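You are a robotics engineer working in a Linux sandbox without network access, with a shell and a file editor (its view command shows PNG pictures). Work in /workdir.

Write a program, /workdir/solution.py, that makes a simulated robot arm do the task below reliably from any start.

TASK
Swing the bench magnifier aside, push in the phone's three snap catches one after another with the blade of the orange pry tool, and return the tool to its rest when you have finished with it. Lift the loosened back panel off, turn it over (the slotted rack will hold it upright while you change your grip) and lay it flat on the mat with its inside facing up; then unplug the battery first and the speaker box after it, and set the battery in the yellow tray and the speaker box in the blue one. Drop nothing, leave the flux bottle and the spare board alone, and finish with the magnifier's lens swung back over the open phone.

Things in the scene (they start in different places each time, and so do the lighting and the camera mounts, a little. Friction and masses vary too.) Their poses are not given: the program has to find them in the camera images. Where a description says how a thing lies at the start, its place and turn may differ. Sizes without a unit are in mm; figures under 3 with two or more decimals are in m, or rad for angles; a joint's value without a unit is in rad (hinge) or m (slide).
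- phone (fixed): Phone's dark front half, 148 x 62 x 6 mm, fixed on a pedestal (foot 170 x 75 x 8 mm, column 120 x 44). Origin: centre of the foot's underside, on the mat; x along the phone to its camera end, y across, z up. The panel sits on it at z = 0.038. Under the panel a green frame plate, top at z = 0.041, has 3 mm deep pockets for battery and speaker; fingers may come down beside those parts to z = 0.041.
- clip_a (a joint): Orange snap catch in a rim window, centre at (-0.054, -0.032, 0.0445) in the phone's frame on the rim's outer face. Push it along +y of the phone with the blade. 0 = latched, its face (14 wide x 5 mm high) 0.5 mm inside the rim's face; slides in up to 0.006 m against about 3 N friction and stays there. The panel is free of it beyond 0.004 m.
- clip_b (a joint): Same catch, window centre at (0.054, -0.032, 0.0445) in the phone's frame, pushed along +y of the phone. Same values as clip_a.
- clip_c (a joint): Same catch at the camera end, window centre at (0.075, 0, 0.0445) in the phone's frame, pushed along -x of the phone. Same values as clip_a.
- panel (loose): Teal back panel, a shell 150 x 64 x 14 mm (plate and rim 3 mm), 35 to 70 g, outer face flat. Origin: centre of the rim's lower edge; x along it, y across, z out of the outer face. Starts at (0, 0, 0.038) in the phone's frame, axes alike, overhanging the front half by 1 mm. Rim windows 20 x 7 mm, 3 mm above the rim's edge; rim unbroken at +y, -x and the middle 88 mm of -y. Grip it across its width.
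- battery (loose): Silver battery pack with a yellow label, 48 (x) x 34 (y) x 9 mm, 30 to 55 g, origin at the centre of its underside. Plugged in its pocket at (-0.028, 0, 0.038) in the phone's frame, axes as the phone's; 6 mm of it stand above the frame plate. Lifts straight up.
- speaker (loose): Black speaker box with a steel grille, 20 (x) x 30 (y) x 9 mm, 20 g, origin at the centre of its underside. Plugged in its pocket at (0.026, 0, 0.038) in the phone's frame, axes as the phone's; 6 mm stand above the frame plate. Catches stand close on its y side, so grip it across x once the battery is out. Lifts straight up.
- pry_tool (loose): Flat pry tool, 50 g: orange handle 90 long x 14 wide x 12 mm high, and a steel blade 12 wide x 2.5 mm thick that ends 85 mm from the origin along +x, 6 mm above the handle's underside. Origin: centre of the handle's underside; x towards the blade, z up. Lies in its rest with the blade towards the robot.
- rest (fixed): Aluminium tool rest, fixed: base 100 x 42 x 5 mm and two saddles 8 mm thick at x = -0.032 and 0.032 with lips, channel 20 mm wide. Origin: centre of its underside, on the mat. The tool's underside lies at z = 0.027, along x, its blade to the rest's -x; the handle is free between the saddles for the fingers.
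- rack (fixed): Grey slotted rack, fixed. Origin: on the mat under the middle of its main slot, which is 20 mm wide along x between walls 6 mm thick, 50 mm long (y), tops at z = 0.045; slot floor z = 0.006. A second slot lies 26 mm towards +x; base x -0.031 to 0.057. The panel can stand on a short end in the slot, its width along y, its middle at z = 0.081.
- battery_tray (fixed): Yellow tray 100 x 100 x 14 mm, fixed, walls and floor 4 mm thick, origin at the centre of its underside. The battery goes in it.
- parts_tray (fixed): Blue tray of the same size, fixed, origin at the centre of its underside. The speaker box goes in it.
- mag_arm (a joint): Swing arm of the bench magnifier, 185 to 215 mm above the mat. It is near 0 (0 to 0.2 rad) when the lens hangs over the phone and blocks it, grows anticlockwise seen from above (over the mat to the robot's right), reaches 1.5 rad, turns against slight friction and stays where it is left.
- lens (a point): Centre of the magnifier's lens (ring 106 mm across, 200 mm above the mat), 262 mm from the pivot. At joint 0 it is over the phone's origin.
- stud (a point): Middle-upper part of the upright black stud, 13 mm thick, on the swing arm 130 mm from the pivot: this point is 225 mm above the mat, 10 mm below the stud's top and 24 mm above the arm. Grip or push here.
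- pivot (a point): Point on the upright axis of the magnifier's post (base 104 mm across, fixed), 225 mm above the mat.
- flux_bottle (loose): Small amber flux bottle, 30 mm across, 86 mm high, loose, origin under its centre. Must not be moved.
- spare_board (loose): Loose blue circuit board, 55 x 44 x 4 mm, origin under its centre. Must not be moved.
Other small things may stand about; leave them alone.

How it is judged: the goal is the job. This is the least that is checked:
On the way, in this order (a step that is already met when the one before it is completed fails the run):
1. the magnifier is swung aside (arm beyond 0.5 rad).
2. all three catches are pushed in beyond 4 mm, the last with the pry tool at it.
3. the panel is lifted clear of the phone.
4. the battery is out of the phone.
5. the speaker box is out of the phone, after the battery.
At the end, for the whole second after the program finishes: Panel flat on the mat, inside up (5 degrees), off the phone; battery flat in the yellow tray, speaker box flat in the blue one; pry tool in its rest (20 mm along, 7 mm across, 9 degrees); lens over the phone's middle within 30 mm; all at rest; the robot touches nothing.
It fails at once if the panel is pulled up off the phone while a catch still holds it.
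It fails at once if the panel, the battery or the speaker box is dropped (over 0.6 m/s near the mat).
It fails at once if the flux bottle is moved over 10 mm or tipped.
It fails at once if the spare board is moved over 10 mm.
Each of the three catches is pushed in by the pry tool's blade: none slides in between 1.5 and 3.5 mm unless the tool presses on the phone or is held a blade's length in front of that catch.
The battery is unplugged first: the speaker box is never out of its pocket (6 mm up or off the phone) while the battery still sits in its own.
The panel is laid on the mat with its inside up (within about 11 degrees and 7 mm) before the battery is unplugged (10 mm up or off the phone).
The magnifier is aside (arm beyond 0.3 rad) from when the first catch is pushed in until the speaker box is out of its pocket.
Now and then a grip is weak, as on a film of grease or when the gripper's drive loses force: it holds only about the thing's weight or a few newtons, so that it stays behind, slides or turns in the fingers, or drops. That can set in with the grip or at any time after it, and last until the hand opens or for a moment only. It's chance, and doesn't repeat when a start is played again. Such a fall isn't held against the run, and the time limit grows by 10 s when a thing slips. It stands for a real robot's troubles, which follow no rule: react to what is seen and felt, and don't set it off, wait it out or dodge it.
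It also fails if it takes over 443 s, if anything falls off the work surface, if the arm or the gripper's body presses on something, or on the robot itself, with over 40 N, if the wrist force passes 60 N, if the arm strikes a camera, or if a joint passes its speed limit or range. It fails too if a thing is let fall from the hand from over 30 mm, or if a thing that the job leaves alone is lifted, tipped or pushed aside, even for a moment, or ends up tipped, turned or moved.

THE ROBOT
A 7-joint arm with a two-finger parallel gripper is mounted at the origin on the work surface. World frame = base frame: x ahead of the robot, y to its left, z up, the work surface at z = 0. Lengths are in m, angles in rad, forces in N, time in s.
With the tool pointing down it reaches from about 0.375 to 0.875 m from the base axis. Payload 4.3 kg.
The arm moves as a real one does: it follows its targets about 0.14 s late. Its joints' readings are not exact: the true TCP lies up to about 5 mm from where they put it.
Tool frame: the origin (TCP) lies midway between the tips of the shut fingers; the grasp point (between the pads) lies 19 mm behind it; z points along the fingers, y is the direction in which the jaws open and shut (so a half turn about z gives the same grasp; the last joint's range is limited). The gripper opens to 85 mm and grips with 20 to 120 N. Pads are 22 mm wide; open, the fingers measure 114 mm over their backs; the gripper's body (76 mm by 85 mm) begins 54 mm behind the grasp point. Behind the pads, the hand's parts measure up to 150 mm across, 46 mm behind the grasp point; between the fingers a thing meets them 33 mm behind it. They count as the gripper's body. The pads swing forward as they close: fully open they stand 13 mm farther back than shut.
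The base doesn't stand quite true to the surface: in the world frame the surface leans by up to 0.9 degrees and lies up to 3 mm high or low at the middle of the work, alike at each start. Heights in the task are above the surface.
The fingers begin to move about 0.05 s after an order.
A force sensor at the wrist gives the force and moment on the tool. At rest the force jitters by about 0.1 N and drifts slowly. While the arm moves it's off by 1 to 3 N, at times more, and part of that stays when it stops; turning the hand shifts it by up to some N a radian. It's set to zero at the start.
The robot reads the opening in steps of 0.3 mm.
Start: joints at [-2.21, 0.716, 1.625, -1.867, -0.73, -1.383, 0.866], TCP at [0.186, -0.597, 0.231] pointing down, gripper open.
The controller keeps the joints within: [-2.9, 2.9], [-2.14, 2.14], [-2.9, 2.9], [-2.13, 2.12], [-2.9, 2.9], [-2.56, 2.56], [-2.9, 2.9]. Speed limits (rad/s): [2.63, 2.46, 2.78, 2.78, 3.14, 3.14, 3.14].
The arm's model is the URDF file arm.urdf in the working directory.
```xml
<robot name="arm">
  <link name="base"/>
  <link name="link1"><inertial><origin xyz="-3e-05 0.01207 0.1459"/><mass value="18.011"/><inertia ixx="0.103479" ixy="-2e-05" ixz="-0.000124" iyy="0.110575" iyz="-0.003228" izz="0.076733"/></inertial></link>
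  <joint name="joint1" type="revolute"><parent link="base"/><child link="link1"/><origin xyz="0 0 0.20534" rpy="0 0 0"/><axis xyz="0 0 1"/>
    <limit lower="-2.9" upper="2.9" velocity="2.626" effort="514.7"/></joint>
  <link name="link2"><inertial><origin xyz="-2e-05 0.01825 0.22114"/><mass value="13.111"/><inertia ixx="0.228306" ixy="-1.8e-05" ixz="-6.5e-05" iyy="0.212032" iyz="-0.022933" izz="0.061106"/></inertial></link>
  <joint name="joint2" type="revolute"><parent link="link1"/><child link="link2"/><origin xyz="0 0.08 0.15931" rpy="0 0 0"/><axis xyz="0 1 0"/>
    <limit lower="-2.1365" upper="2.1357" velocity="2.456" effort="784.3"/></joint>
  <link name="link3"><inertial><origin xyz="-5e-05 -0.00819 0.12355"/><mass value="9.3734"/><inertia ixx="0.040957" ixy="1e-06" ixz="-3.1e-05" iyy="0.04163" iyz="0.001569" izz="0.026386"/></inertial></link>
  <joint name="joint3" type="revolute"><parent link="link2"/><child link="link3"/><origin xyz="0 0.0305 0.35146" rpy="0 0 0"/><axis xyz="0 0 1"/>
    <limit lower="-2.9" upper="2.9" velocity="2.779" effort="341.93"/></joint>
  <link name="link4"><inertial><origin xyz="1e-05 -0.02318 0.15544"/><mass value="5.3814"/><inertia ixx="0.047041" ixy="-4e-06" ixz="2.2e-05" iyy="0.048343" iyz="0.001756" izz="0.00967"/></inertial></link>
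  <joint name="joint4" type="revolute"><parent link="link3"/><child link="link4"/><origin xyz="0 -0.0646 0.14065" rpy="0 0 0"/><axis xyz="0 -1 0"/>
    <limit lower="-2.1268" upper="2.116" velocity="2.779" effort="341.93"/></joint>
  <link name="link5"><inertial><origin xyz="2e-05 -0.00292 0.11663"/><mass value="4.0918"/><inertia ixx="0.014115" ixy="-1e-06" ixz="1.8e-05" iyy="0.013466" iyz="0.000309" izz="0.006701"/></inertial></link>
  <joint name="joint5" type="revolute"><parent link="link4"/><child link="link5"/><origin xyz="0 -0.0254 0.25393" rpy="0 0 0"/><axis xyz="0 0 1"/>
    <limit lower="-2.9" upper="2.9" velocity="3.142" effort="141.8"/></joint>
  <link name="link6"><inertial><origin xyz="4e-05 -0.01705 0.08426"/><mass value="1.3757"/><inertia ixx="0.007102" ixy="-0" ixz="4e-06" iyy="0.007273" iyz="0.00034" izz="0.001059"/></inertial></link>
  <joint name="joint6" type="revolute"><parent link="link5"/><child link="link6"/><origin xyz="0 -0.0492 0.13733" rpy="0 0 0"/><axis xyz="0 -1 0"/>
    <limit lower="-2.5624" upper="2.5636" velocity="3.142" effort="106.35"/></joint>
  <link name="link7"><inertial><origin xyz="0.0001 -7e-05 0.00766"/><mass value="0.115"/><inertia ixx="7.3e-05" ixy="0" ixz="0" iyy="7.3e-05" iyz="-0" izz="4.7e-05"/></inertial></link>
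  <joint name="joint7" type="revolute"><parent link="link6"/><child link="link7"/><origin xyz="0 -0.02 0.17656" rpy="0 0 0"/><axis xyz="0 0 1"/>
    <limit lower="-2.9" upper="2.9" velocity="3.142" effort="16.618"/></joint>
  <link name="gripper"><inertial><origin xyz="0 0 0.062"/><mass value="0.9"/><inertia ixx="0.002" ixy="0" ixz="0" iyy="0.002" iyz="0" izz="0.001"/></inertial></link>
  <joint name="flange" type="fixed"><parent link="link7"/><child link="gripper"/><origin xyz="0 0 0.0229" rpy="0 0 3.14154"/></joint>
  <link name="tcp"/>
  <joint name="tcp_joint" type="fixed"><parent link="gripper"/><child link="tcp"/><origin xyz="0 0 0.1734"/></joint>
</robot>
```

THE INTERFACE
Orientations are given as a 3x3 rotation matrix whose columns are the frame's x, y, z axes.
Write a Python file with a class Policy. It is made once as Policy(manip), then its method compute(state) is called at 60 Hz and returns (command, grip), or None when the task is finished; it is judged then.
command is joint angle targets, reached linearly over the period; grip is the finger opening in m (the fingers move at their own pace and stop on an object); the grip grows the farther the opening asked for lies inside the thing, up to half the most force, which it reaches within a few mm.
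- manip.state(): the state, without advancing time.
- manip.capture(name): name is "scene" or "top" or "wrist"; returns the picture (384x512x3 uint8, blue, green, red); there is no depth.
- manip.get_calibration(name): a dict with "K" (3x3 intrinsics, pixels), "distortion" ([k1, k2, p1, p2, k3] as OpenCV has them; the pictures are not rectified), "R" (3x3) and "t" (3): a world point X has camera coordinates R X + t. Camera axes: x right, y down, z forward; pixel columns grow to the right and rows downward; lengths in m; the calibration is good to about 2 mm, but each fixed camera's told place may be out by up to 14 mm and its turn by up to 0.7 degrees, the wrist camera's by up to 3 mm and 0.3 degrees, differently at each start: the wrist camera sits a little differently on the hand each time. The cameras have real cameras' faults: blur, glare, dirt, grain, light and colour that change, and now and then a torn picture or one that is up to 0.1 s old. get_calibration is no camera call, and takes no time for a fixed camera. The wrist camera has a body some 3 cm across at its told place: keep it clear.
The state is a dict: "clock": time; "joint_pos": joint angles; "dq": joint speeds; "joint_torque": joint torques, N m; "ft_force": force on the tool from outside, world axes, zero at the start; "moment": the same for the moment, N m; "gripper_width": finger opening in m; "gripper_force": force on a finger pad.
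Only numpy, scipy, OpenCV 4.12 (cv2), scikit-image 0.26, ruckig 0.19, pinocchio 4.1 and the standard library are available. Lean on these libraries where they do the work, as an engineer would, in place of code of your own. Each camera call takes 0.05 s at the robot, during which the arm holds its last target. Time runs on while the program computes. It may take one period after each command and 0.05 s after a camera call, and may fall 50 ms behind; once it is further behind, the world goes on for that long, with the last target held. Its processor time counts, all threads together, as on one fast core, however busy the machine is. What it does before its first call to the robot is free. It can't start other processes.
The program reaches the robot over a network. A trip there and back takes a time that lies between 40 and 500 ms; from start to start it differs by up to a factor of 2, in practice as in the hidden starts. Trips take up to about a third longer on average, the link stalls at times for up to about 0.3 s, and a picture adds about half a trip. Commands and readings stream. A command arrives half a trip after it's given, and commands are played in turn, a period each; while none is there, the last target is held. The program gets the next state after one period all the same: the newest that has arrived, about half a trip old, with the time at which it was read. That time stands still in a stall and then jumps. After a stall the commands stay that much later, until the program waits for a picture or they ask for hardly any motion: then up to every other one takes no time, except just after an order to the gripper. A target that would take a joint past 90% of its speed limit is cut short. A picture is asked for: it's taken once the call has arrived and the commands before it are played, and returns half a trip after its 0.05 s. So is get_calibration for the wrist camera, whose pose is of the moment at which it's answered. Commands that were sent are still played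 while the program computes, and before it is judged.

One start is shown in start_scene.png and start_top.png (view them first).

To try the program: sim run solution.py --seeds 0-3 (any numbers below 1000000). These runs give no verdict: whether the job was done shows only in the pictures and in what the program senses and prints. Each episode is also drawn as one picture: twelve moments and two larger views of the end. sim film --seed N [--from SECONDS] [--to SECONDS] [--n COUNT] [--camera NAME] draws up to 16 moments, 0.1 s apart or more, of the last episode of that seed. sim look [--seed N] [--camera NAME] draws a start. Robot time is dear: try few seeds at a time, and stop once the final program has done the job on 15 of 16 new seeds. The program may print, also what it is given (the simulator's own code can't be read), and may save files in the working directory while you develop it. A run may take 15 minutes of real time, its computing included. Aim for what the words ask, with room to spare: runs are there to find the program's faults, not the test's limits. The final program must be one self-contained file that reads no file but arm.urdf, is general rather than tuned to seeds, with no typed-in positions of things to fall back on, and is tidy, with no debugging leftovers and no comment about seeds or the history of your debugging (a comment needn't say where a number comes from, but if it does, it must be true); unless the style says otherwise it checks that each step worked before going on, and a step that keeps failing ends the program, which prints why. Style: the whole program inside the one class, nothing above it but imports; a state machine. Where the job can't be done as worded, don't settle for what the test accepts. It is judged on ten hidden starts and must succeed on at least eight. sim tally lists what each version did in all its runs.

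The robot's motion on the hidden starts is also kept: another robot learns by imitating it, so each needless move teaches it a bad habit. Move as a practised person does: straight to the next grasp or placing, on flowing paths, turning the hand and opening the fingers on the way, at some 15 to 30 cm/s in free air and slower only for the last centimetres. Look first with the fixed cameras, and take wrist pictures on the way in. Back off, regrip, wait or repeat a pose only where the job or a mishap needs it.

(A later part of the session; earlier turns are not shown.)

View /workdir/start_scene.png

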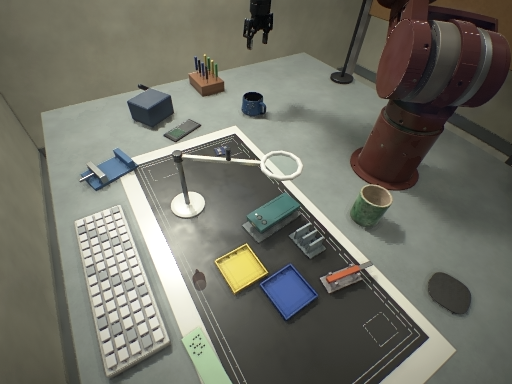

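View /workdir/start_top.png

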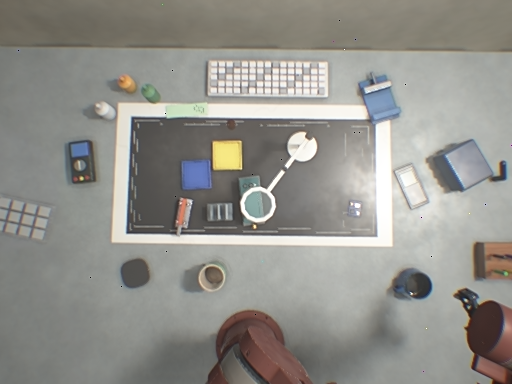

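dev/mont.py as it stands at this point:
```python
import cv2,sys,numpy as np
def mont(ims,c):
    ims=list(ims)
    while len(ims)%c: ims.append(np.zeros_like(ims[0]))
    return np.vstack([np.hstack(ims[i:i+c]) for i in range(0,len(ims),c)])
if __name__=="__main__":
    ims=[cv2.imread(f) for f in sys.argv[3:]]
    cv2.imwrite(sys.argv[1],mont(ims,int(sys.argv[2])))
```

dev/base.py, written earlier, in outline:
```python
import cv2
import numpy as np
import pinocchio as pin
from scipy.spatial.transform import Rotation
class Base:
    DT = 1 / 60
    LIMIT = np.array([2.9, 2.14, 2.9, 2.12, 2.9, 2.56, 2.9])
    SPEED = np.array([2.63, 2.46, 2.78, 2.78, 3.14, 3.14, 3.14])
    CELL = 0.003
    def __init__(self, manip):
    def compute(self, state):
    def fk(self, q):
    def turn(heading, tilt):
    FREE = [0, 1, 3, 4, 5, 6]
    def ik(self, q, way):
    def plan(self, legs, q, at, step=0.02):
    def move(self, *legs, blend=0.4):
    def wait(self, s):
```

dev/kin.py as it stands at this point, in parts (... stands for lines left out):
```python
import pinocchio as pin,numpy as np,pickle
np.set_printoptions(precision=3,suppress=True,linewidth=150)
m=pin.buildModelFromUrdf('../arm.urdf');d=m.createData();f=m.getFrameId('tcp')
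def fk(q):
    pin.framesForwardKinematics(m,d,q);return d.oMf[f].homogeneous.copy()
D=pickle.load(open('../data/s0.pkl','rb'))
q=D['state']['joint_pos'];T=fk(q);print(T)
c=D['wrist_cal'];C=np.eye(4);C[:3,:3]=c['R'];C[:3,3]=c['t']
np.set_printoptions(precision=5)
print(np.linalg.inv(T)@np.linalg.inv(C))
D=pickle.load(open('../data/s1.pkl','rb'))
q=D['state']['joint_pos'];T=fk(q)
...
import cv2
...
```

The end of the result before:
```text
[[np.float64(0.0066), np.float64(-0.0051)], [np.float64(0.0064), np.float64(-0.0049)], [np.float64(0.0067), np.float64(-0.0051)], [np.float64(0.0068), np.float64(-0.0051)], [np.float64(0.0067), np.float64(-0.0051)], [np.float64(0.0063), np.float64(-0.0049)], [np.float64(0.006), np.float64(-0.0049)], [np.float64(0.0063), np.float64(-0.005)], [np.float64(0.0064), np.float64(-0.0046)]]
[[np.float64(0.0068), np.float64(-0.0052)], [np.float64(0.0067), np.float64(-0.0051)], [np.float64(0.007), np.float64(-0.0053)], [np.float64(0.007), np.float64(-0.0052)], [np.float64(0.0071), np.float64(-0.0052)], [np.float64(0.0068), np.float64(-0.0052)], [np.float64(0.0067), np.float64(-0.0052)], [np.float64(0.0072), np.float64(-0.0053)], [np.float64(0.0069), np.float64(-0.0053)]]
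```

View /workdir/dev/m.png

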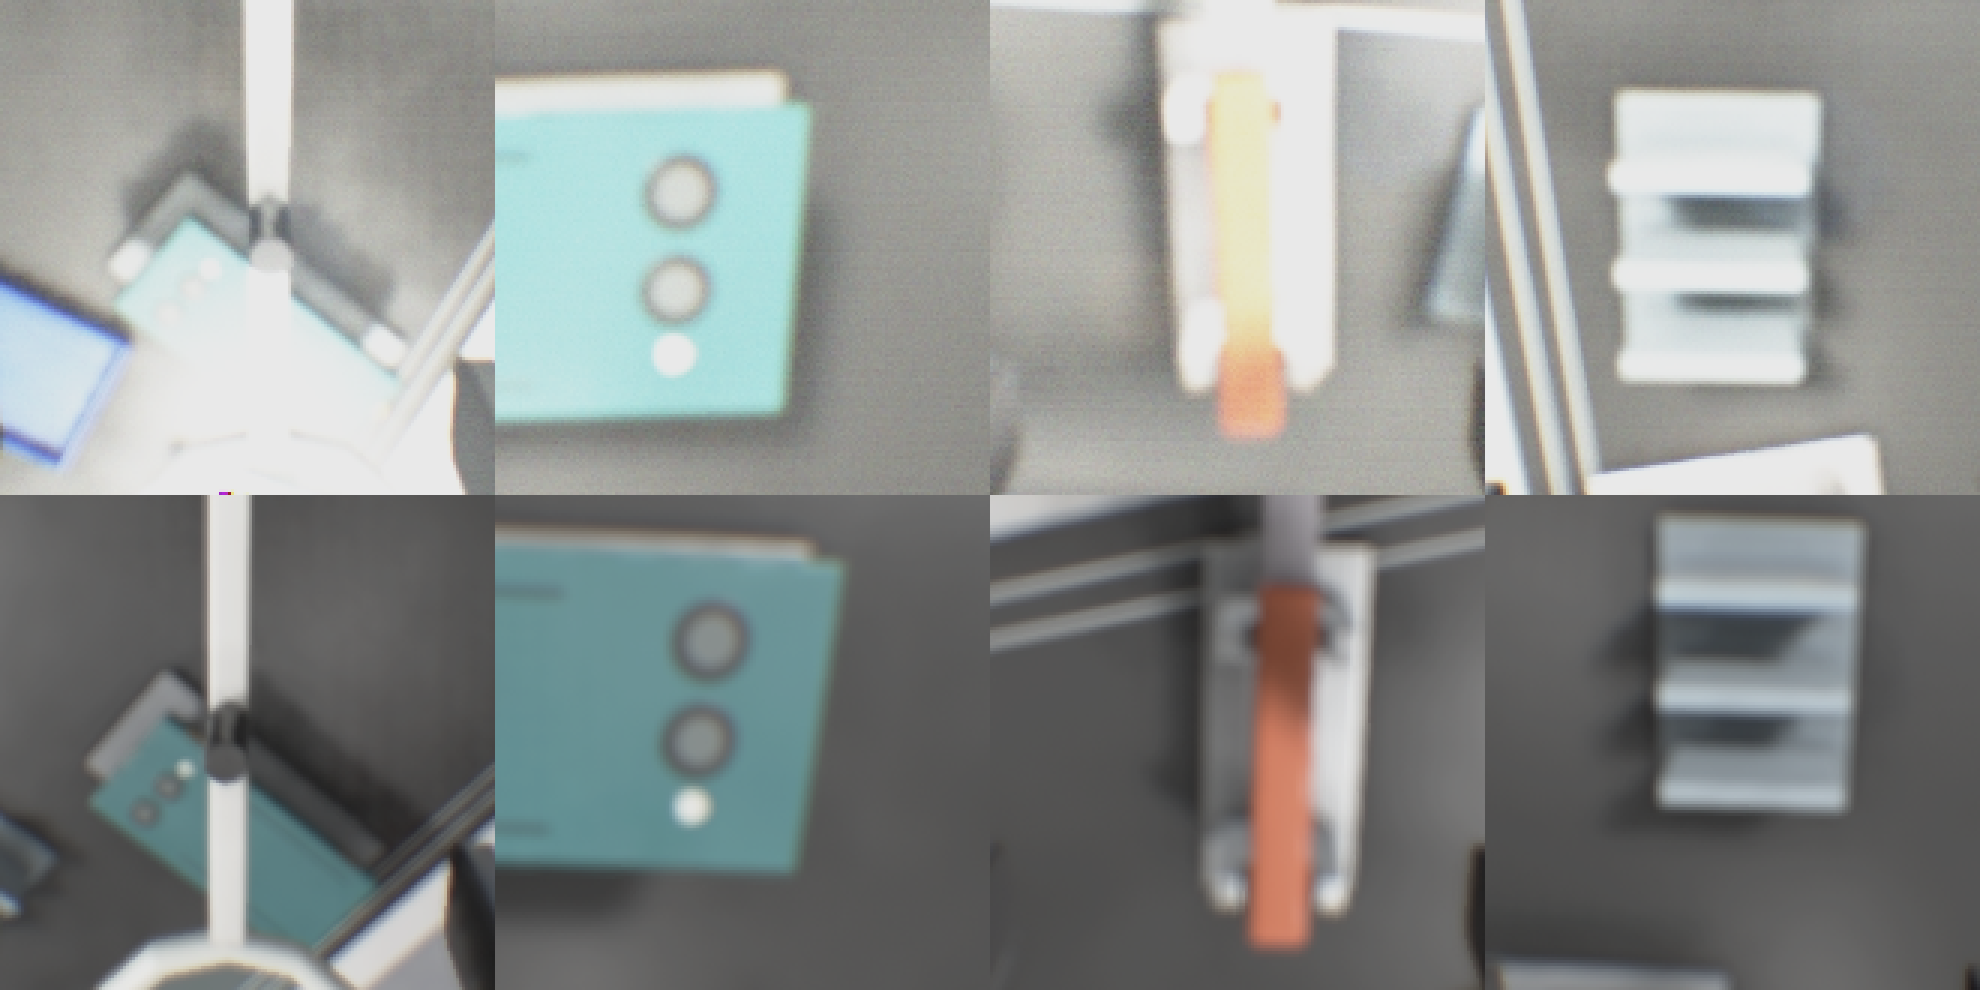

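```bash
cd /workdir; mkdir -p data/w; for s in $(seq 0 79); do f=$(sim look --seed $s --camera wrist | awk '{print $2}'); mv $f data/w/$s.png; done; cd dev; python - <<'E'
import cv2,numpy as np
from mont import mont
I=[cv2.imread(f'../data/w/{s}.png') for s in range(80)]
cv2.imwrite('m2.png',mont([cv2.resize(i,None,fx=.45,fy=.45,interpolation=cv2.INTER_AREA) for i in I],8))
M=np.mean([i/np.median(i[200:300,200:300]) for i in I],0)
im=cv2.resize(np.clip(M*200,0,255).astype(np.uint8)[224:],None,fx=4,fy=4,interpolation=cv2.INTER_CUBIC)
im2=cv2.resize(I[5][224:],None,fx=4,fy=4,interpolation=cv2.INTER_CUBIC)
cv2.imwrite('m.png',np.vstack([im,im2]))
E
```

View /workdir/dev/m.png

View /workdir/dev/m2.png

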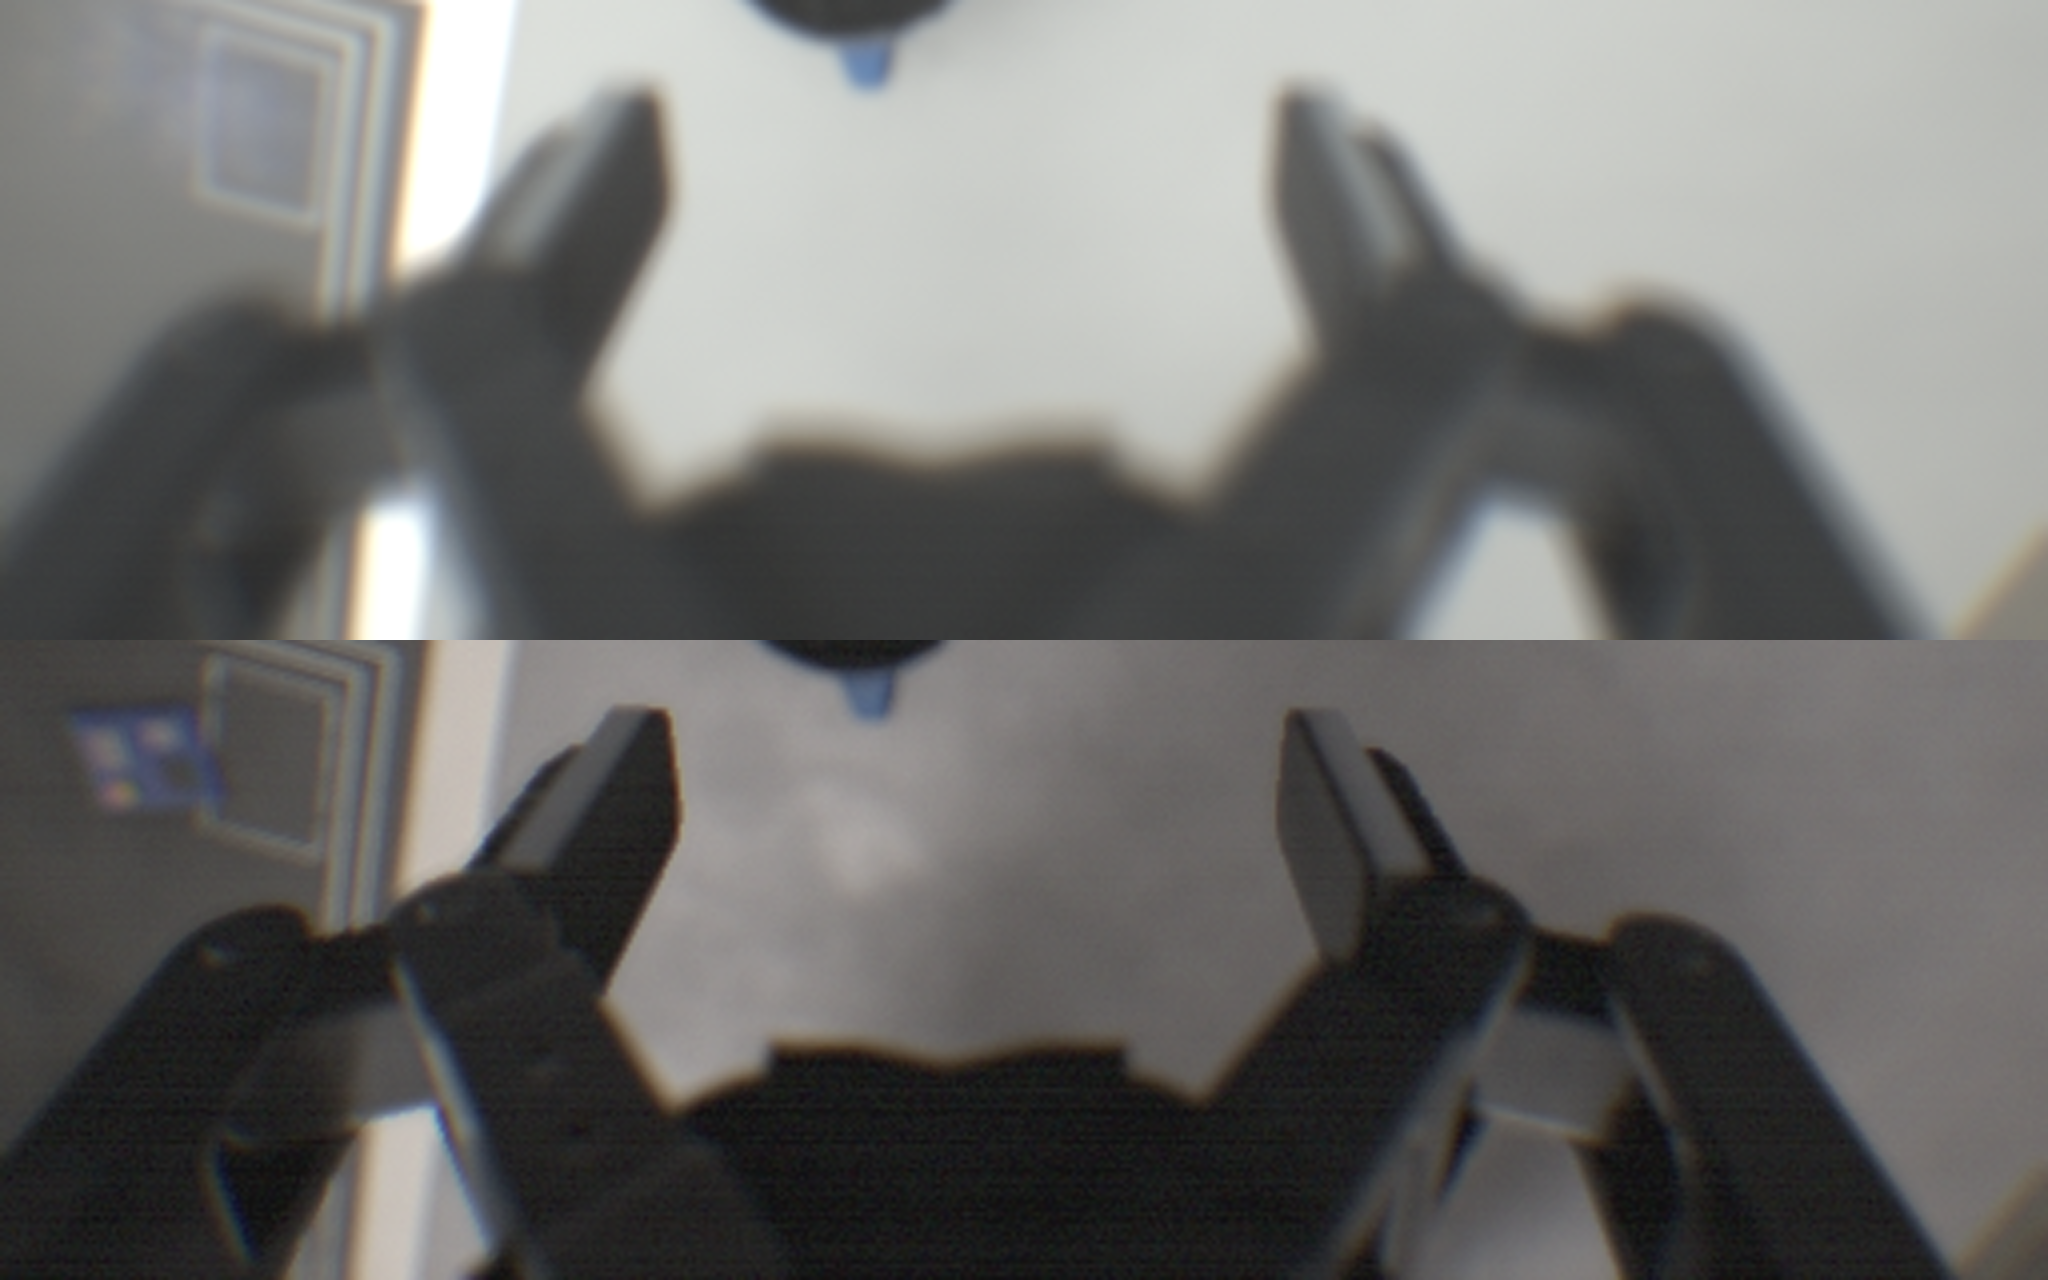

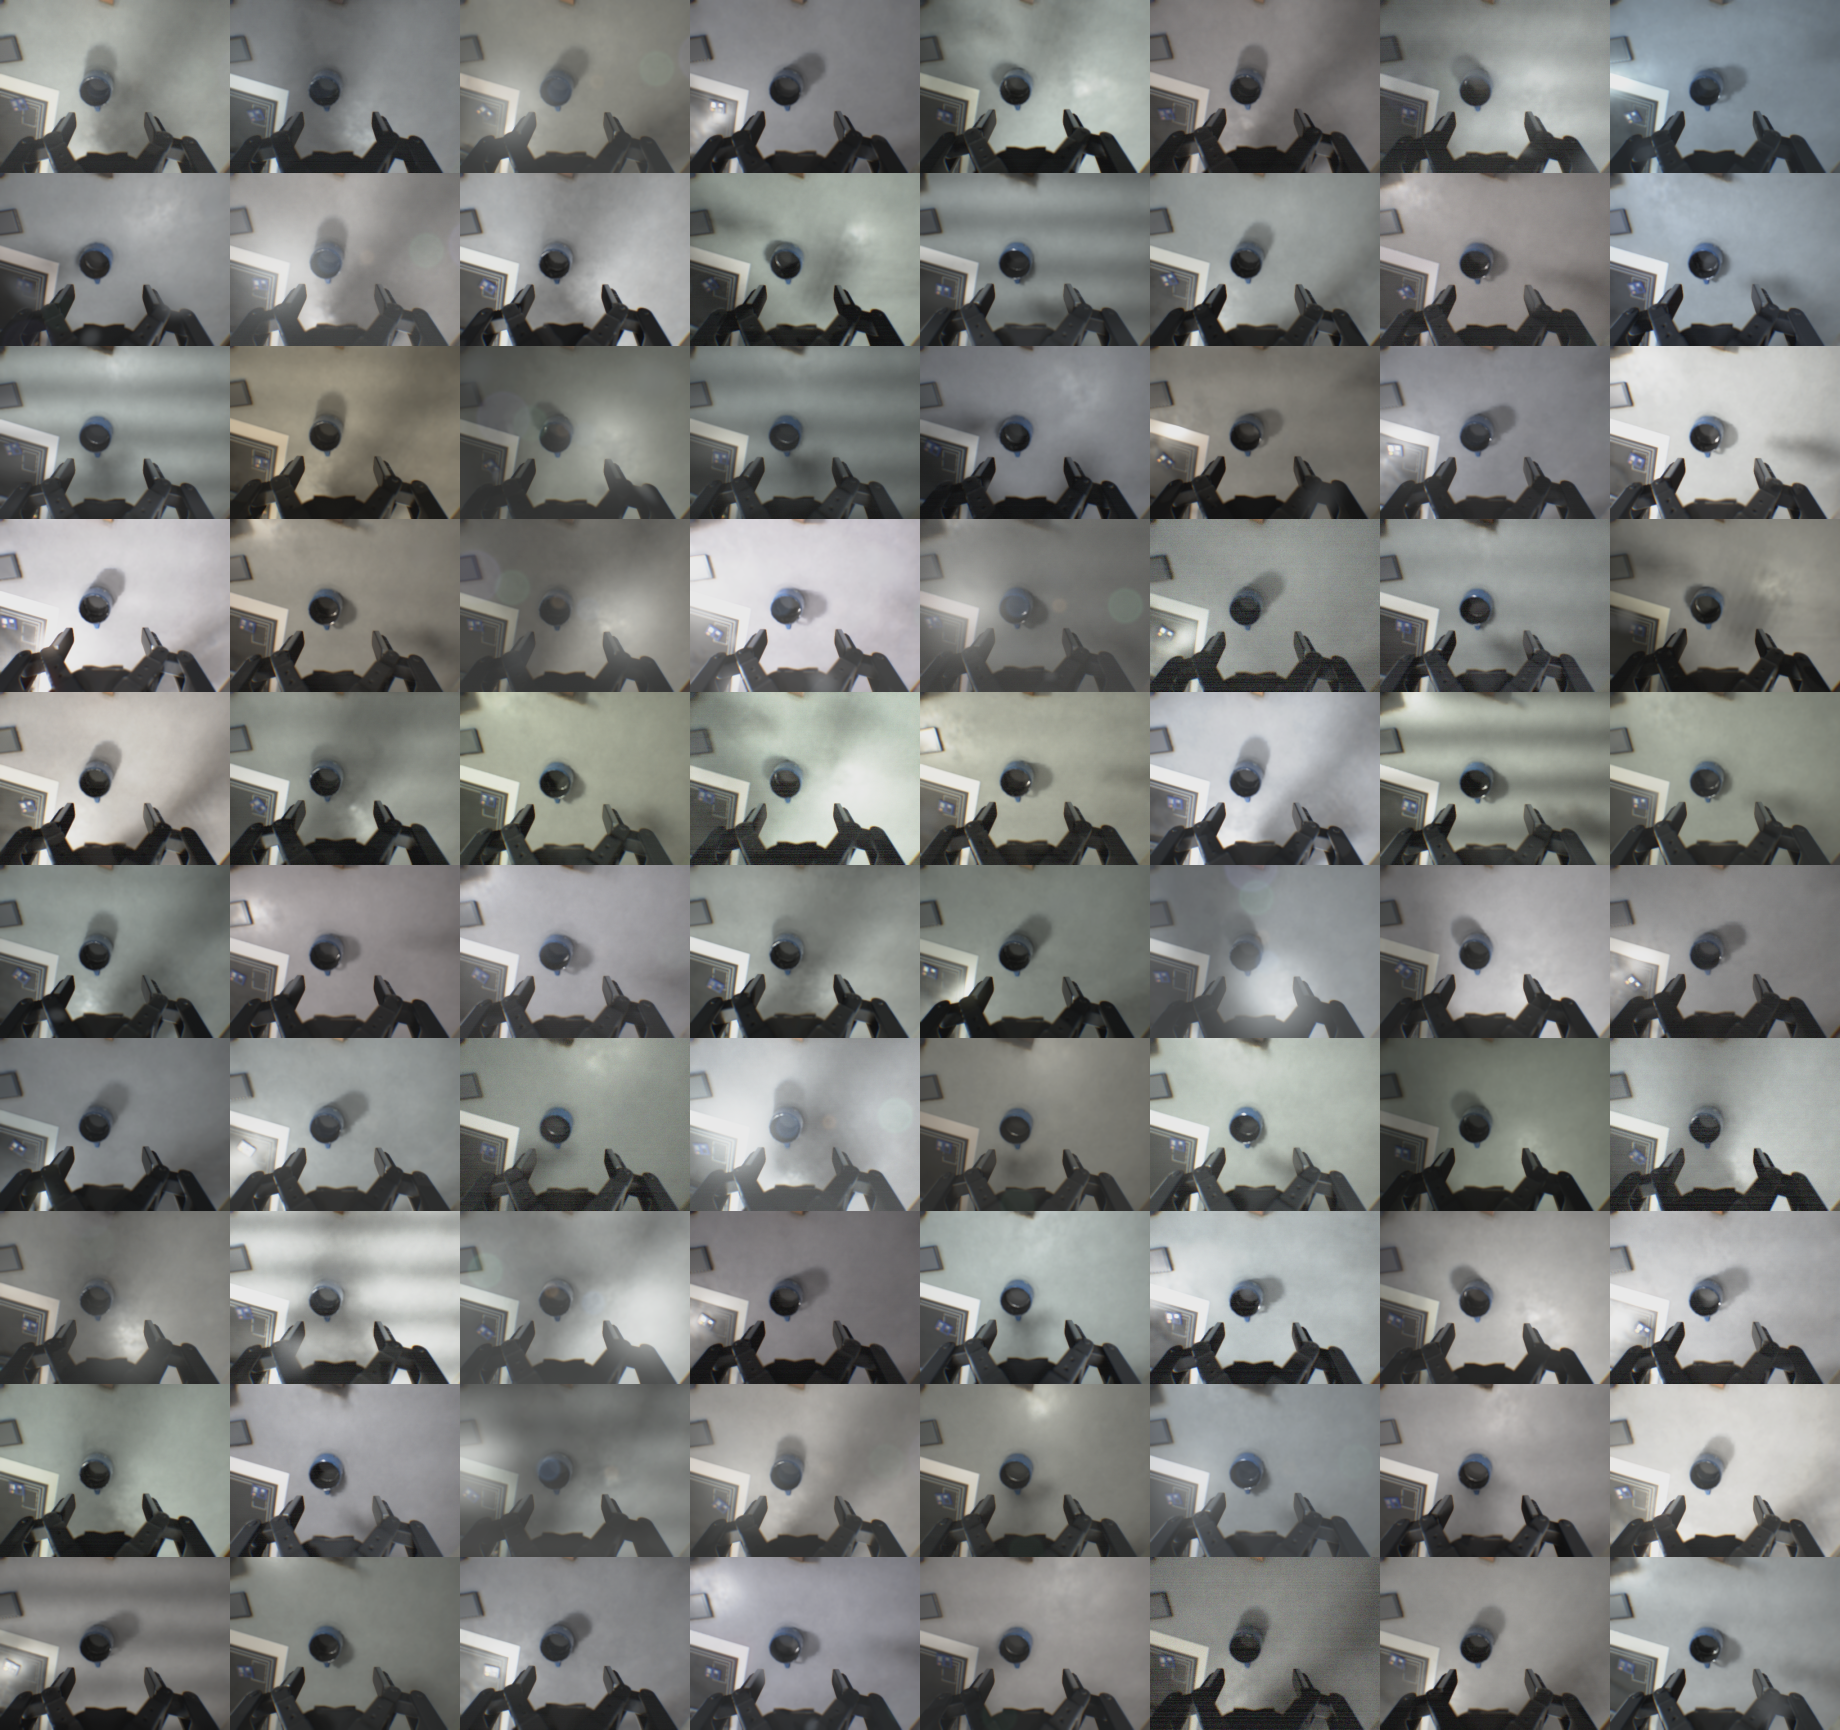

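```bash
cd /workdir/dev; cat > vis.py <<'E'
from base import *
class Vis(Base):
    WHITE, DARK = (0.2, 0.6, 0.2), (-0.2, -0.6, -0.2)
    TEAL, ORANGE, YELLOW, BLUE = (0.4, 0.6, -1), (-0.7, -0.3, 1), (-1, 0.5, 0.5), (1, -0.3, -0.7)
    FRINGE = (0.0068, 0, -0.0052)
    GAMMA=1
    @staticmethod
    def box(size, centre):
        return (np.array(np.meshgrid(*[[-.5, .5]] * 3)).reshape(3, -1).T * size + centre) / 1000
    @staticmethod
    def drum(radius, low, high, x=0):
        a = np.linspace(0, 2 * np.pi, 24, endpoint=False)
        return np.vstack([np.c_[x + radius * np.cos(a), radius * np.sin(a), 0 * a + z] for z in (low, high)]) / 1000
    @staticmethod
    def pose(x, y, z, yaw=0.):
        c, s = np.cos(yaw), np.sin(yaw)
        return np.array([[c, -s, 0, x], [s, c, 0, y], [0, 0, 1, z], [0, 0, 0, 1.]])
    @staticmethod
    def apply(T, P):
        return np.asarray(P) @ T[:3, :3].T + T[:3, 3]
    def view(self, picture, T, opening):
        centre = self.wcal["K"][:2, 2]
        planes = [cv2.warpAffine(p, np.c_[np.eye(2) * (1 + s), -s * centre], p.shape[::-1], borderMode=cv2.BORDER_REPLICATE)
                  for p, s in zip(cv2.split(np.float32(picture)), self.FRINGE)]
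        C = np.linalg.inv(T @ self.mount)
        open_ = np.full(picture.shape[:2], 255, np.uint8)
        if opening is not None:
            for side in (-1, 1):
                y = opening / 2
                for part in ([[x, side * b, z] for x in (-.013, .013) for b in (y - .001, y + .011) for z in (.002 - self.setback(opening), -.055)],
                             [[x, side * b, z] for x in (-.021, .021) for b, z in ((y, -.04 - self.setback(opening)), (y + .04, -.045 - self.setback(opening)), (.08, -.1), (0, -.1))],
                             [[x, side * b, -.05] for x in (-.018, .04) for b in (0, .05)]):
                    uv = self.project({**self.wcal, "R": C[:3, :3], "t": C[:3, 3]}, self.apply(T, part))
                    cv2.fillConvexPoly(open_, cv2.convexHull(np.int32(uv)), 0)
        open_[:4] = open_[-4:] = open_[:, :5] = open_[:, -5:] = 0
        im=cv2.merge(planes)
        if self.GAMMA!=1: im=(im/255)**self.GAMMA*255
        return {**self.wcal, "R": C[:3, :3], "t": C[:3, 3], "image": cv2.GaussianBlur(im, (0, 0), 0.8), "open": open_}
    @staticmethod
    def setback(opening):
        return 0.0569 - np.sqrt(0.05715 ** 2 - (opening / 2 - 0.0054) ** 2)
    @staticmethod
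    def sample(image, uv):
        return cv2.remap(image, np.float32(uv), None, cv2.INTER_LINEAR, borderMode=cv2.BORDER_CONSTANT)
    def outline(self, parts, T, view, spacing):
        points, normals, colours, groups = [], [], [], []
        for group, (corners, colour) in enumerate(parts):
            if corners.ndim == 3:
                ends = corners
            else:
                hull = cv2.convexHull(np.float32(self.project(view, self.apply(T, corners))), returnPoints=False).ravel()
                ends = np.stack([corners[hull], corners[np.roll(hull, -1)]], 1)
            uv = self.project(view, self.apply(T, ends))
            d = uv[:, 1] - uv[:, 0]
            length = np.hypot(*d.T) + 1e-9
            count = np.clip(np.round(length / spacing), 0, 200).astype(int)
            k = np.repeat(np.arange(len(ends)), count)
            s = (np.arange(len(k)) - np.repeat(np.cumsum(count) - count, count) + 0.5) / count[k]
            points.append(ends[k, 0] + s[:, None] * (ends[k, 1] - ends[k, 0]))
            normals.append((np.c_[d[:, 1], -d[:, 0]] / length[:, None])[k])
            colours.append(np.tile(colour, (len(k), 1)))
            groups.append(np.full(len(k), group))
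        return [np.concatenate(a) for a in (points, normals, colours, groups)]
    @staticmethod
    def nudge(T, d):
        T = T.copy()
        T[:3, :3] = pin.exp3(np.array(d[3:6], float)) @ T[:3, :3]
        T[:3, 3] += d[:3]
        return T
    def sweep(self, parts, T, view, span, turn):
        P, N, colour, group = self.outline(parts, T, view, 7)
        shifts = np.arange(-round(span / .002), round(span / .002) + 1) * .002
        grid = np.array(np.meshgrid(shifts, shifts, [0])).reshape(3, -1).T
        soft = cv2.GaussianBlur(view["image"], (0, 0), 1.3)
        slopes = {}
        for c in {c for _, c in parts}:
            plane = soft @ np.float32(c)
            g = cv2.merge([cv2.Sobel(plane, -1, 1, 0, scale=1 / 8), cv2.Sobel(plane, -1, 0, 1, scale=1 / 8)])
            slopes[c] = g * ((view["open"] > 0) / (np.hypot(g[..., 0], g[..., 1]) + 2.5))[..., None]
        size = np.hypot(*P[:, :2].T).max()
        best = (-1, T)
        for a in np.linspace(-turn, turn, 2 * int(turn * size / .004 + .5) + 1) if turn*size>.002 else [0]:
            Ta = self.nudge(T, [0, 0, 0, 0, 0, a])
            P, N, colour, group = self.outline(parts, Ta, view, 7)
            uv = self.project(view, np.float32(self.apply(Ta, P))[None] + np.float32(grid)[:, None])
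            score = 0
            for k, (_, c) in enumerate(parts):
                m = group == k
                if m.any():
                    g = -(self.sample(slopes[c], uv[:, m]) * np.float32(N[m])).sum(-1)
                    score = score + (np.maximum(g, 0) ** 2).sum(1) / len(P)
            k = score.argmax()
            if score[k] > best[0]:
                best = (score[k], self.nudge(Ta, [*grid[k], 0, 0, 0]))
        return best[1]
    def fit(self, parts, T, view, sigma, prior=None, bloom=0.6):
        prior = T if prior is None else prior
        spread = np.zeros(len(parts))
        for reach in (6, 4, 3, 2.5, 2.5):
            P, N, colour, group = self.outline(parts, T, view, 3)
            W = self.apply(T, P)
            uv = self.project(view, W)
            steps = np.arange(-reach - 1, reach + 1.01, 0.5)
            along = np.c_[-N[:, 1], N[:, 0]]
            line = (uv + N * spread[group, None])[:, None] + steps[:, None] * N[:, None]
            profile = sum(self.sample(view["image"], line + k * along[:, None]) for k in (-1, 0, 1)) / 3
            profile = np.einsum("nsc,nc->ns", profile, colour)
            drop = (profile[:, :-4] - profile[:, 4:]) / 2
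            steps = steps[2:-2]
            k = (drop * np.exp(-0.5 * (steps / reach) ** 2)).argmax(1)
            i = np.arange(len(k))
            for _ in range(2):
                k = np.clip(k, 1, len(steps) - 2)
                k = k + np.stack([drop[i, k - 1], drop[i, k], drop[i, k + 1]]).argmax(0) - 1
            inside = (k > 0) & (k < len(steps) - 1)
            k = np.clip(k, 1, len(steps) - 2)
            a, b, c = drop[i, k - 1], drop[i, k], drop[i, k + 1]
            error = steps[k] + np.clip(0.25 * (a - c) / np.minimum(a - 2 * b + c, -1e-6), -.5, .5) + spread[group]
            shown = self.sample(view["open"], uv[None])[0] > 250
            found = shown & inside & (b > 1.5)
            weight = found * np.clip(b / 6, 0, 1)
            arm = W - T[:3, 3]
            move = np.stack([((self.project(view, W + 1e-4 * e) - uv) * N).sum(1) / 1e-4 for e in np.eye(3)], 1)
            J = np.c_[move, np.cross(arm, move), group[:, None] == np.arange(len(parts))]
            offset = np.r_[prior[:3, 3] - T[:3, 3], pin.log3(prior[:3, :3] @ T[:3, :3].T), 0 * spread]
            stiff = 1 / np.r_[sigma, np.full(len(parts), bloom)] ** 2
            x = np.r_[np.zeros(6), spread]
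            for _ in range(4):
                r = error - J @ x
                w = 0.5 * weight / (1 + (r / (reach / 5)) ** 2) ** 1
                H = J.T @ (J * w[:, None]) + np.diag(stiff)
                x = np.linalg.solve(H, J.T @ (w * error) + stiff * offset)
            T, spread = self.nudge(T, x), x[6:]
        r = error - J @ x
        self.last = dict(uv=uv + N * (J @ x)[:, None], hit=uv + N * error[:, None], found=found, r=r, P=P, N=N, spread=spread, sd=np.sqrt(np.diag(np.linalg.inv(H))), group=group, shown=shown)
        return T, (found & (abs(r) < 1)).sum() / max(shown.sum(), 0.5 * len(P), 1)
def draw(V,view,scale=3,pad=15,size=None):
    L=V.last;im=np.clip(view['image'],0,255).astype(np.uint8)
    u=L['uv'][L['shown']] if L['shown'].any() else L['uv']
    lo=np.maximum(u.min(0)-pad,0).astype(int);hi=(u.max(0)+pad).astype(int)
    if size is not None:
        c=(lo+hi)//2;lo=np.clip(c-np.array(size)//2,0,np.array([512,384])-size);hi=lo+size
    im=cv2.resize(im[lo[1]:hi[1],lo[0]:hi[0]],None,fx=scale,fy=scale,interpolation=cv2.INTER_CUBIC)
    for p,h,f,r in zip(L['uv'],L['hit'],L['found'],L['r']):
        q=((p-lo+.5)*scale).astype(int);cv2.circle(im,tuple(map(int,q)),1,(0,255,0) if f and abs(r)<1 else (0,0,255),-1)
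    return im
E
cat > hand.py <<'E'
from vis import *
import pickle
from mont import mont
np.set_printoptions(precision=2,suppress=True,linewidth=170)
V=Vis(None);D=pickle.load(open('../data/s0.pkl','rb'));V.wcal=c=D['wrist_cal'];C=np.eye(4);C[:3,:3]=c['R'];C[:3,3]=c['t']
V.mount=np.linalg.inv(C@V.fk(D['state']['joint_pos']))
I=[V.view(cv2.imread(f'../data/w/{s}.png'),np.eye(4),None) for s in range(80)]
def back(p,ax,val):
    uv=np.array([[[p[0]/4-.375,224+(p[1]-640)/4-.375]]]);n=cv2.undistortPoints(uv,c['K'],c['distortion'])[0,0]
    d=V.mount[:3,:3]@np.r_[n,1];o=V.mount[:3,3];return o+d*(val-o[ax])/d[ax]
S=[((40,1105),(180,940),0,.0135),((478,853),(542,768),0,.006),((620,708),(660,708),0,.011),((669,722),(680,812),1,-.0427),((674,843),(612,977),0,-.011),((610,1008),(666,1098),0,-.0195),((785,1045),(860,1045),2,-.052),
((1040,1045),(1115,1045),2,-.052),((1220,1088),(1305,972),0,-.0195),((1312,942),(1283,843),0,-.011),((1279,812),(1287,722),1,.0427),((1296,708),(1334,708),0,.011),((1403,774),(1457,860),0,.006),((1755,982),(1900,1200),0,.0135)]
E=np.array([[back(a,ax,v),back(b,ax,v)] for a,b,ax,v in S])
sig=[.002]*3+[.003]*3
for it in range(4):
    X=[];R=[];Q=[]
    for v in I:
        T,q=V.fit([(E,V.DARK)],np.eye(4),v,sig);T,q=V.fit([(E,V.DARK)],T,v,sig,np.eye(4))
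        X.append(np.r_[T[:3,3],pin.log3(T[:3,:3]),V.last['spread']/1e3]);Q.append(q)
        L=V.last;R.append(np.c_[L['P'],np.where(L['found'],L['r'],np.nan),L['N']])
    X=np.array(X);print(X.mean(0)*1e3,X.std(0)*1e3,np.sort(Q)[:8],V.last['sd']*1e3)
    R=np.vstack(R);R=R[~np.isnan(R[:,3])]
    for k,e in enumerate(E):
        d=e[1]-e[0];s=(R[:,:3]-e[0])@d/(d@d);m=(np.linalg.norm(R[:,:3]-e[0]-s[:,None]*d,axis=1)<1e-5)&(abs(R[:,3])<1.5)
        p=np.polyfit(s[m],R[m,3],1);n=R[m,4:].mean(0)
        if it==3:print(k,R[m,3].std().round(2),m.sum())
        for j in(0,1):
            uv=V.project(I[0],e[j])+n*np.polyval(p,j)
            e[j]=back(((uv[0]+.375)*4,(uv[1]+.375-224)*4+640),*S[k][2:])
    E=V.apply(V.nudge(np.eye(4),X.mean(0)),E)
    E=np.array([[back(((u[0]+.375)*4,(u[1]+.375-224)*4+640),*S[k][2:]) for u in V.project(I[0],e)] for k,e in enumerate(E)])
print((E*1e3).reshape(-1,6));np.save('hand.npy',E)
print(abs(X).max(0)*1e3, np.linalg.norm(X[:,:3],axis=1).max())
print(X[:24]*1e3)
out=[]
for s in np.argsort(Q)[:6]:
    V.fit([(E,V.DARK)],np.eye(4),I[s],sig);out.append(draw(V,I[s],2,size=(512,160)))
cv2.imwrite('m.png',mont(out,2))
E
python hand.py
```

View /workdir/dev/m.png

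```text
[-2.06 -0.84 -2.18  0.86  0.81 -0.67  0.22] [1.4  1.19 1.45 0.96 0.54 0.65 0.21] [0.61 0.64 0.65 0.65 0.66 0.66 0.66 0.68] [  0.22   0.15   0.25   2.59   2.8    2.71 234.15]
[-0.06 -0.04  0.    1.11  0.37 -0.62  0.18] [1.4  1.15 1.61 1.19 0.53 0.74 0.1 ] [0.76 0.77 0.79 0.79 0.8  0.8  0.8  0.81] [  0.22   0.14   0.21   2.26   2.72   2.64 219.79]
[ 0.   -0.01 -0.01  0.15  0.03 -0.12  0.14] [1.4  1.15 1.62 1.41 0.65 0.81 0.09] [0.79 0.8  0.8  0.81 0.81 0.81 0.82 0.83] [  0.21   0.12   0.2    2.15   2.68   2.58 198.02]
[ 0.01 -0.   -0.02  0.01 -0.03 -0.05  0.12] [1.4  1.16 1.63 1.42 0.66 0.83 0.09] [0.79 0.79 0.8  0.8  0.81 0.82 0.83 0.83] [  0.21   0.12   0.19   2.15   2.68   2.56 200.64]
0 0.37 1401
1 0.33 728
2 0.6 237
3 0.31 621
4 0.18 1022
5 0.68 476
6 0.32 480
7 0.31 479
8 0.78 777
9 0.19 719
10 0.31 610
11 0.56 237
12 0.15 706
13 0.12 1791
[[ 13.5  -68.54 -86.44  13.5  -71.11 -67.71]
 [  6.   -56.01 -43.46   6.   -55.96 -25.85]
 [ 11.   -47.5  -18.17  11.   -41.85 -18.74]
 [  5.54 -42.7  -13.55  -8.99 -42.7  -13.81]
 [-11.   -42.49 -18.34 -11.   -42.48 -44.02]
 [-19.5  -45.6  -41.04 -19.5  -34.29 -54.19]
 [-13.13 -19.87 -52.   -13.22 -11.38 -52.  ]
 [-13.12   8.94 -52.   -13.19  17.4  -52.  ]
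 [-19.5   29.46 -51.35 -19.5   44.41 -33.92]
 [-11.    43.12 -37.64 -11.    43.13 -18.05]
 [ -7.31  42.7  -15.82   6.96  42.7  -15.6 ]
 [ 11.    43.56 -18.59  11.    48.77 -18.29]
 [  6.    56.48 -26.36   6.    56.5  -44.17]
 [ 13.5   71.86 -71.7   13.5   69.13 -92.98]]
[2.75 2.44 3.09 3.56 1.53 2.17 0.44] 0.0036275612469008193
[[-1.42  1.39 -1.61  0.31 -0.18 -0.09  0.17]
 [-1.07 -1.67 -0.66  1.59  0.23 -0.95  0.17]
 [-2.03  0.72 -0.29 -3.17 -0.27  1.87  0.33]
 [ 0.39  0.41 -1.68 -0.12 -0.8  -0.1   0.12]
 [ 0.53  0.4   3.09  1.14 -0.56 -0.9   0.08]
 [ 2.21  0.93  2.29 -1.71 -0.57  0.75  0.04]
 [ 0.15  1.27 -2.98 -0.12 -1.07  0.02  0.27]
 [ 0.02 -0.51 -0.63  1.66 -0.13 -1.3   0.12]
 [-0.67 -0.8  -0.76 -1.23  0.76  0.76  0.12]
 [-0.02  1.54 -1.06 -1.1   0.43  0.91  0.29]
 [-1.64 -1.57  1.2   0.98 -0.14 -0.9   0.11]
 [-2.41  1.16  0.67 -1.59  0.83  0.78  0.03]
 [ 1.01  0.07 -2.1   1.72  0.34 -0.66  0.08]
 [-0.03  1.7  -1.84 -2.4  -0.13  0.99  0.15]
 [-1.28  1.05 -1.01  1.27  0.47 -0.42  0.17]
 [ 0.73 -2.44 -1.78  3.56 -0.44 -1.75  0.12]
 [-1.44 -0.16 -2.29 -0.86  0.49  0.66  0.13]
 [ 1.88 -0.26 -1.76 -1.78 -0.12  1.37  0.11]
 [-1.51  0.62 -3.06 -0.93  0.07  0.16  0.32]
 [-0.77 -1.35 -0.02  0.07  1.14 -0.09  0.1 ]
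 [ 0.34  0.48 -1.66 -0.86 -1.19  0.32  0.14]
 [ 0.99  0.37 -0.66 -0.87  0.09  0.54  0.06]
 [-1.05  0.77  0.68 -1.19 -0.24  0.18  0.14]
 [-0.51  0.54 -3.08  0.    0.05  0.12  0.05]]
```

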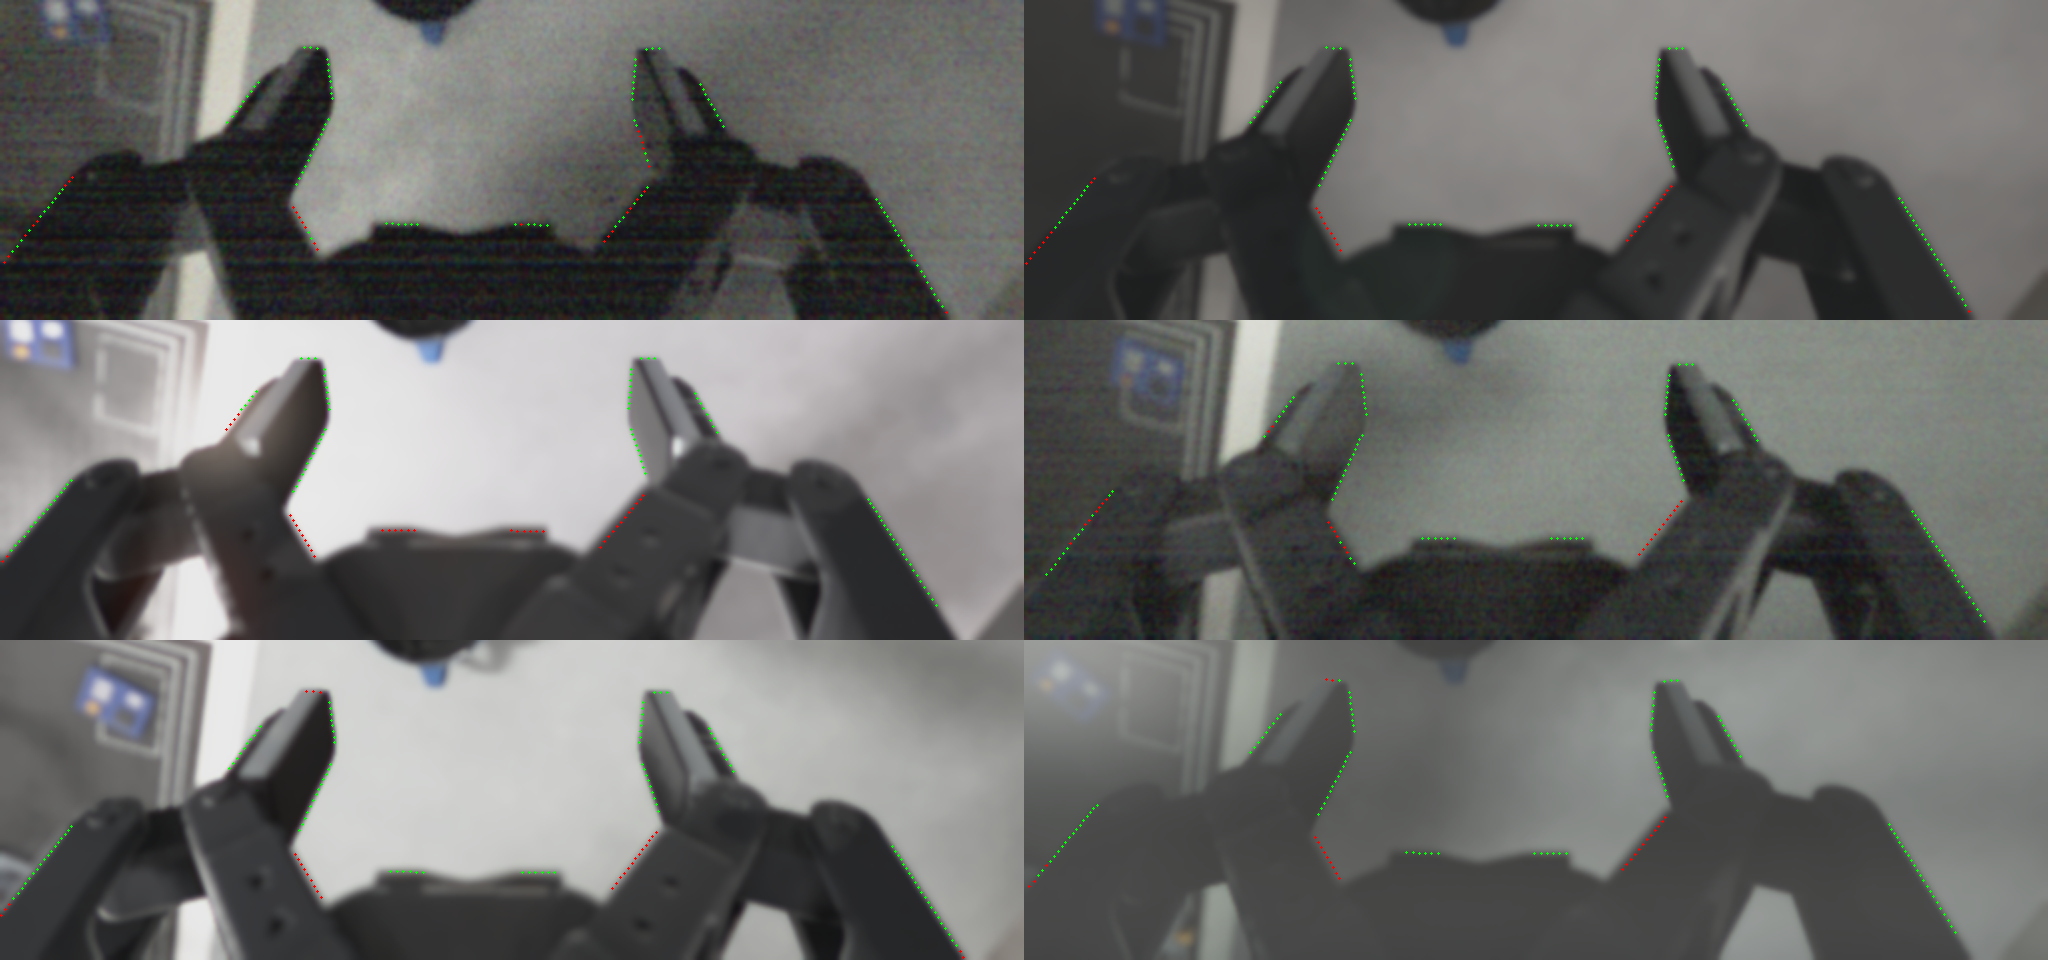

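```bash
cd /workdir/dev; python - <<'E'
s=open('hand.py').read()
s=s.replace("(666,1098),0,-.0195","(666,1098),0,.0195").replace("(1305,972),0,-.0195","(1305,972),0,.0195").replace("2,-.052","2,-.062")
open('hand.py','w').write(s)
E
python hand.py | head -34
```

```text
[-2.   -0.97 -1.87  0.74  0.27 -1.68  0.33] [1.41 1.13 1.3  0.83 0.65 1.13 0.1 ] [0.73 0.75 0.75 0.76 0.77 0.77 0.78 0.78] [  0.22   0.14   0.19   2.38   2.63   2.05 237.43]
[-0.04 -0.01  0.12  0.62  0.38 -1.18  0.23] [1.4  1.12 1.29 1.22 0.83 1.26 0.09] [0.86 0.86 0.87 0.87 0.87 0.88 0.88 0.88] [  0.21   0.14   0.14   2.11   2.41   1.69 217.74]
[-0.   -0.    0.01  0.12  0.06 -0.25  0.2 ] [1.4  1.12 1.28 1.43 0.96 1.43 0.09] [0.88 0.89 0.9  0.91 0.92 0.93 0.93 0.93] [  0.2    0.13   0.13   2.05   2.35   1.66 200.79]
[ 0.    0.    0.    0.03 -0.03 -0.04  0.17] [1.4  1.11 1.28 1.44 0.95 1.42 0.08] [0.86 0.88 0.88 0.91 0.92 0.93 0.93 0.93] [  0.2    0.13   0.13   2.05   2.35   1.67 198.67]
0 0.39 1414
1 0.32 721
2 0.31 237
3 0.19 619
4 0.16 1022
5 0.25 714
6 0.56 479
7 0.59 475
8 0.22 1002
9 0.2 719
10 0.21 604
11 0.27 240
12 0.15 705
13 0.12 1794
[[ 13.5  -68.57 -86.    13.5  -71.13 -67.29]
 [  6.   -55.99 -43.07   6.   -55.92 -25.5 ]
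 [ 11.   -47.43 -18.21  11.   -41.78 -18.84]
 [  5.89 -42.7  -13.67  -8.63 -42.7  -13.85]
 [-11.   -42.53 -17.89 -11.   -42.5  -43.55]
 [ 19.5  -25.21 -79.93  19.5  -18.24 -88.1 ]
 [ -2.43 -16.98 -62.    -2.49  -9.44 -62.  ]
 [ -2.42   8.6  -62.    -2.47  16.11 -62.  ]
 [ 19.5   20.59 -86.51  19.5   29.88 -75.74]
 [-11.    43.14 -37.01 -11.    43.16 -17.4 ]
 [ -6.83  42.7  -15.88   7.44  42.7  -15.75]
 [ 11.    43.33 -18.67  11.    48.55 -18.31]
 [  6.    56.45 -25.69   6.    56.46 -43.52]
 [ 13.5   71.92 -71.05  13.5   69.19 -92.38]]
[2.71 2.37 2.36 3.48 2.33 3.72 0.47] 0.0031482309644001007
[[-1.45  1.24 -0.94  0.74 -1.63 -2.29  0.24]
```

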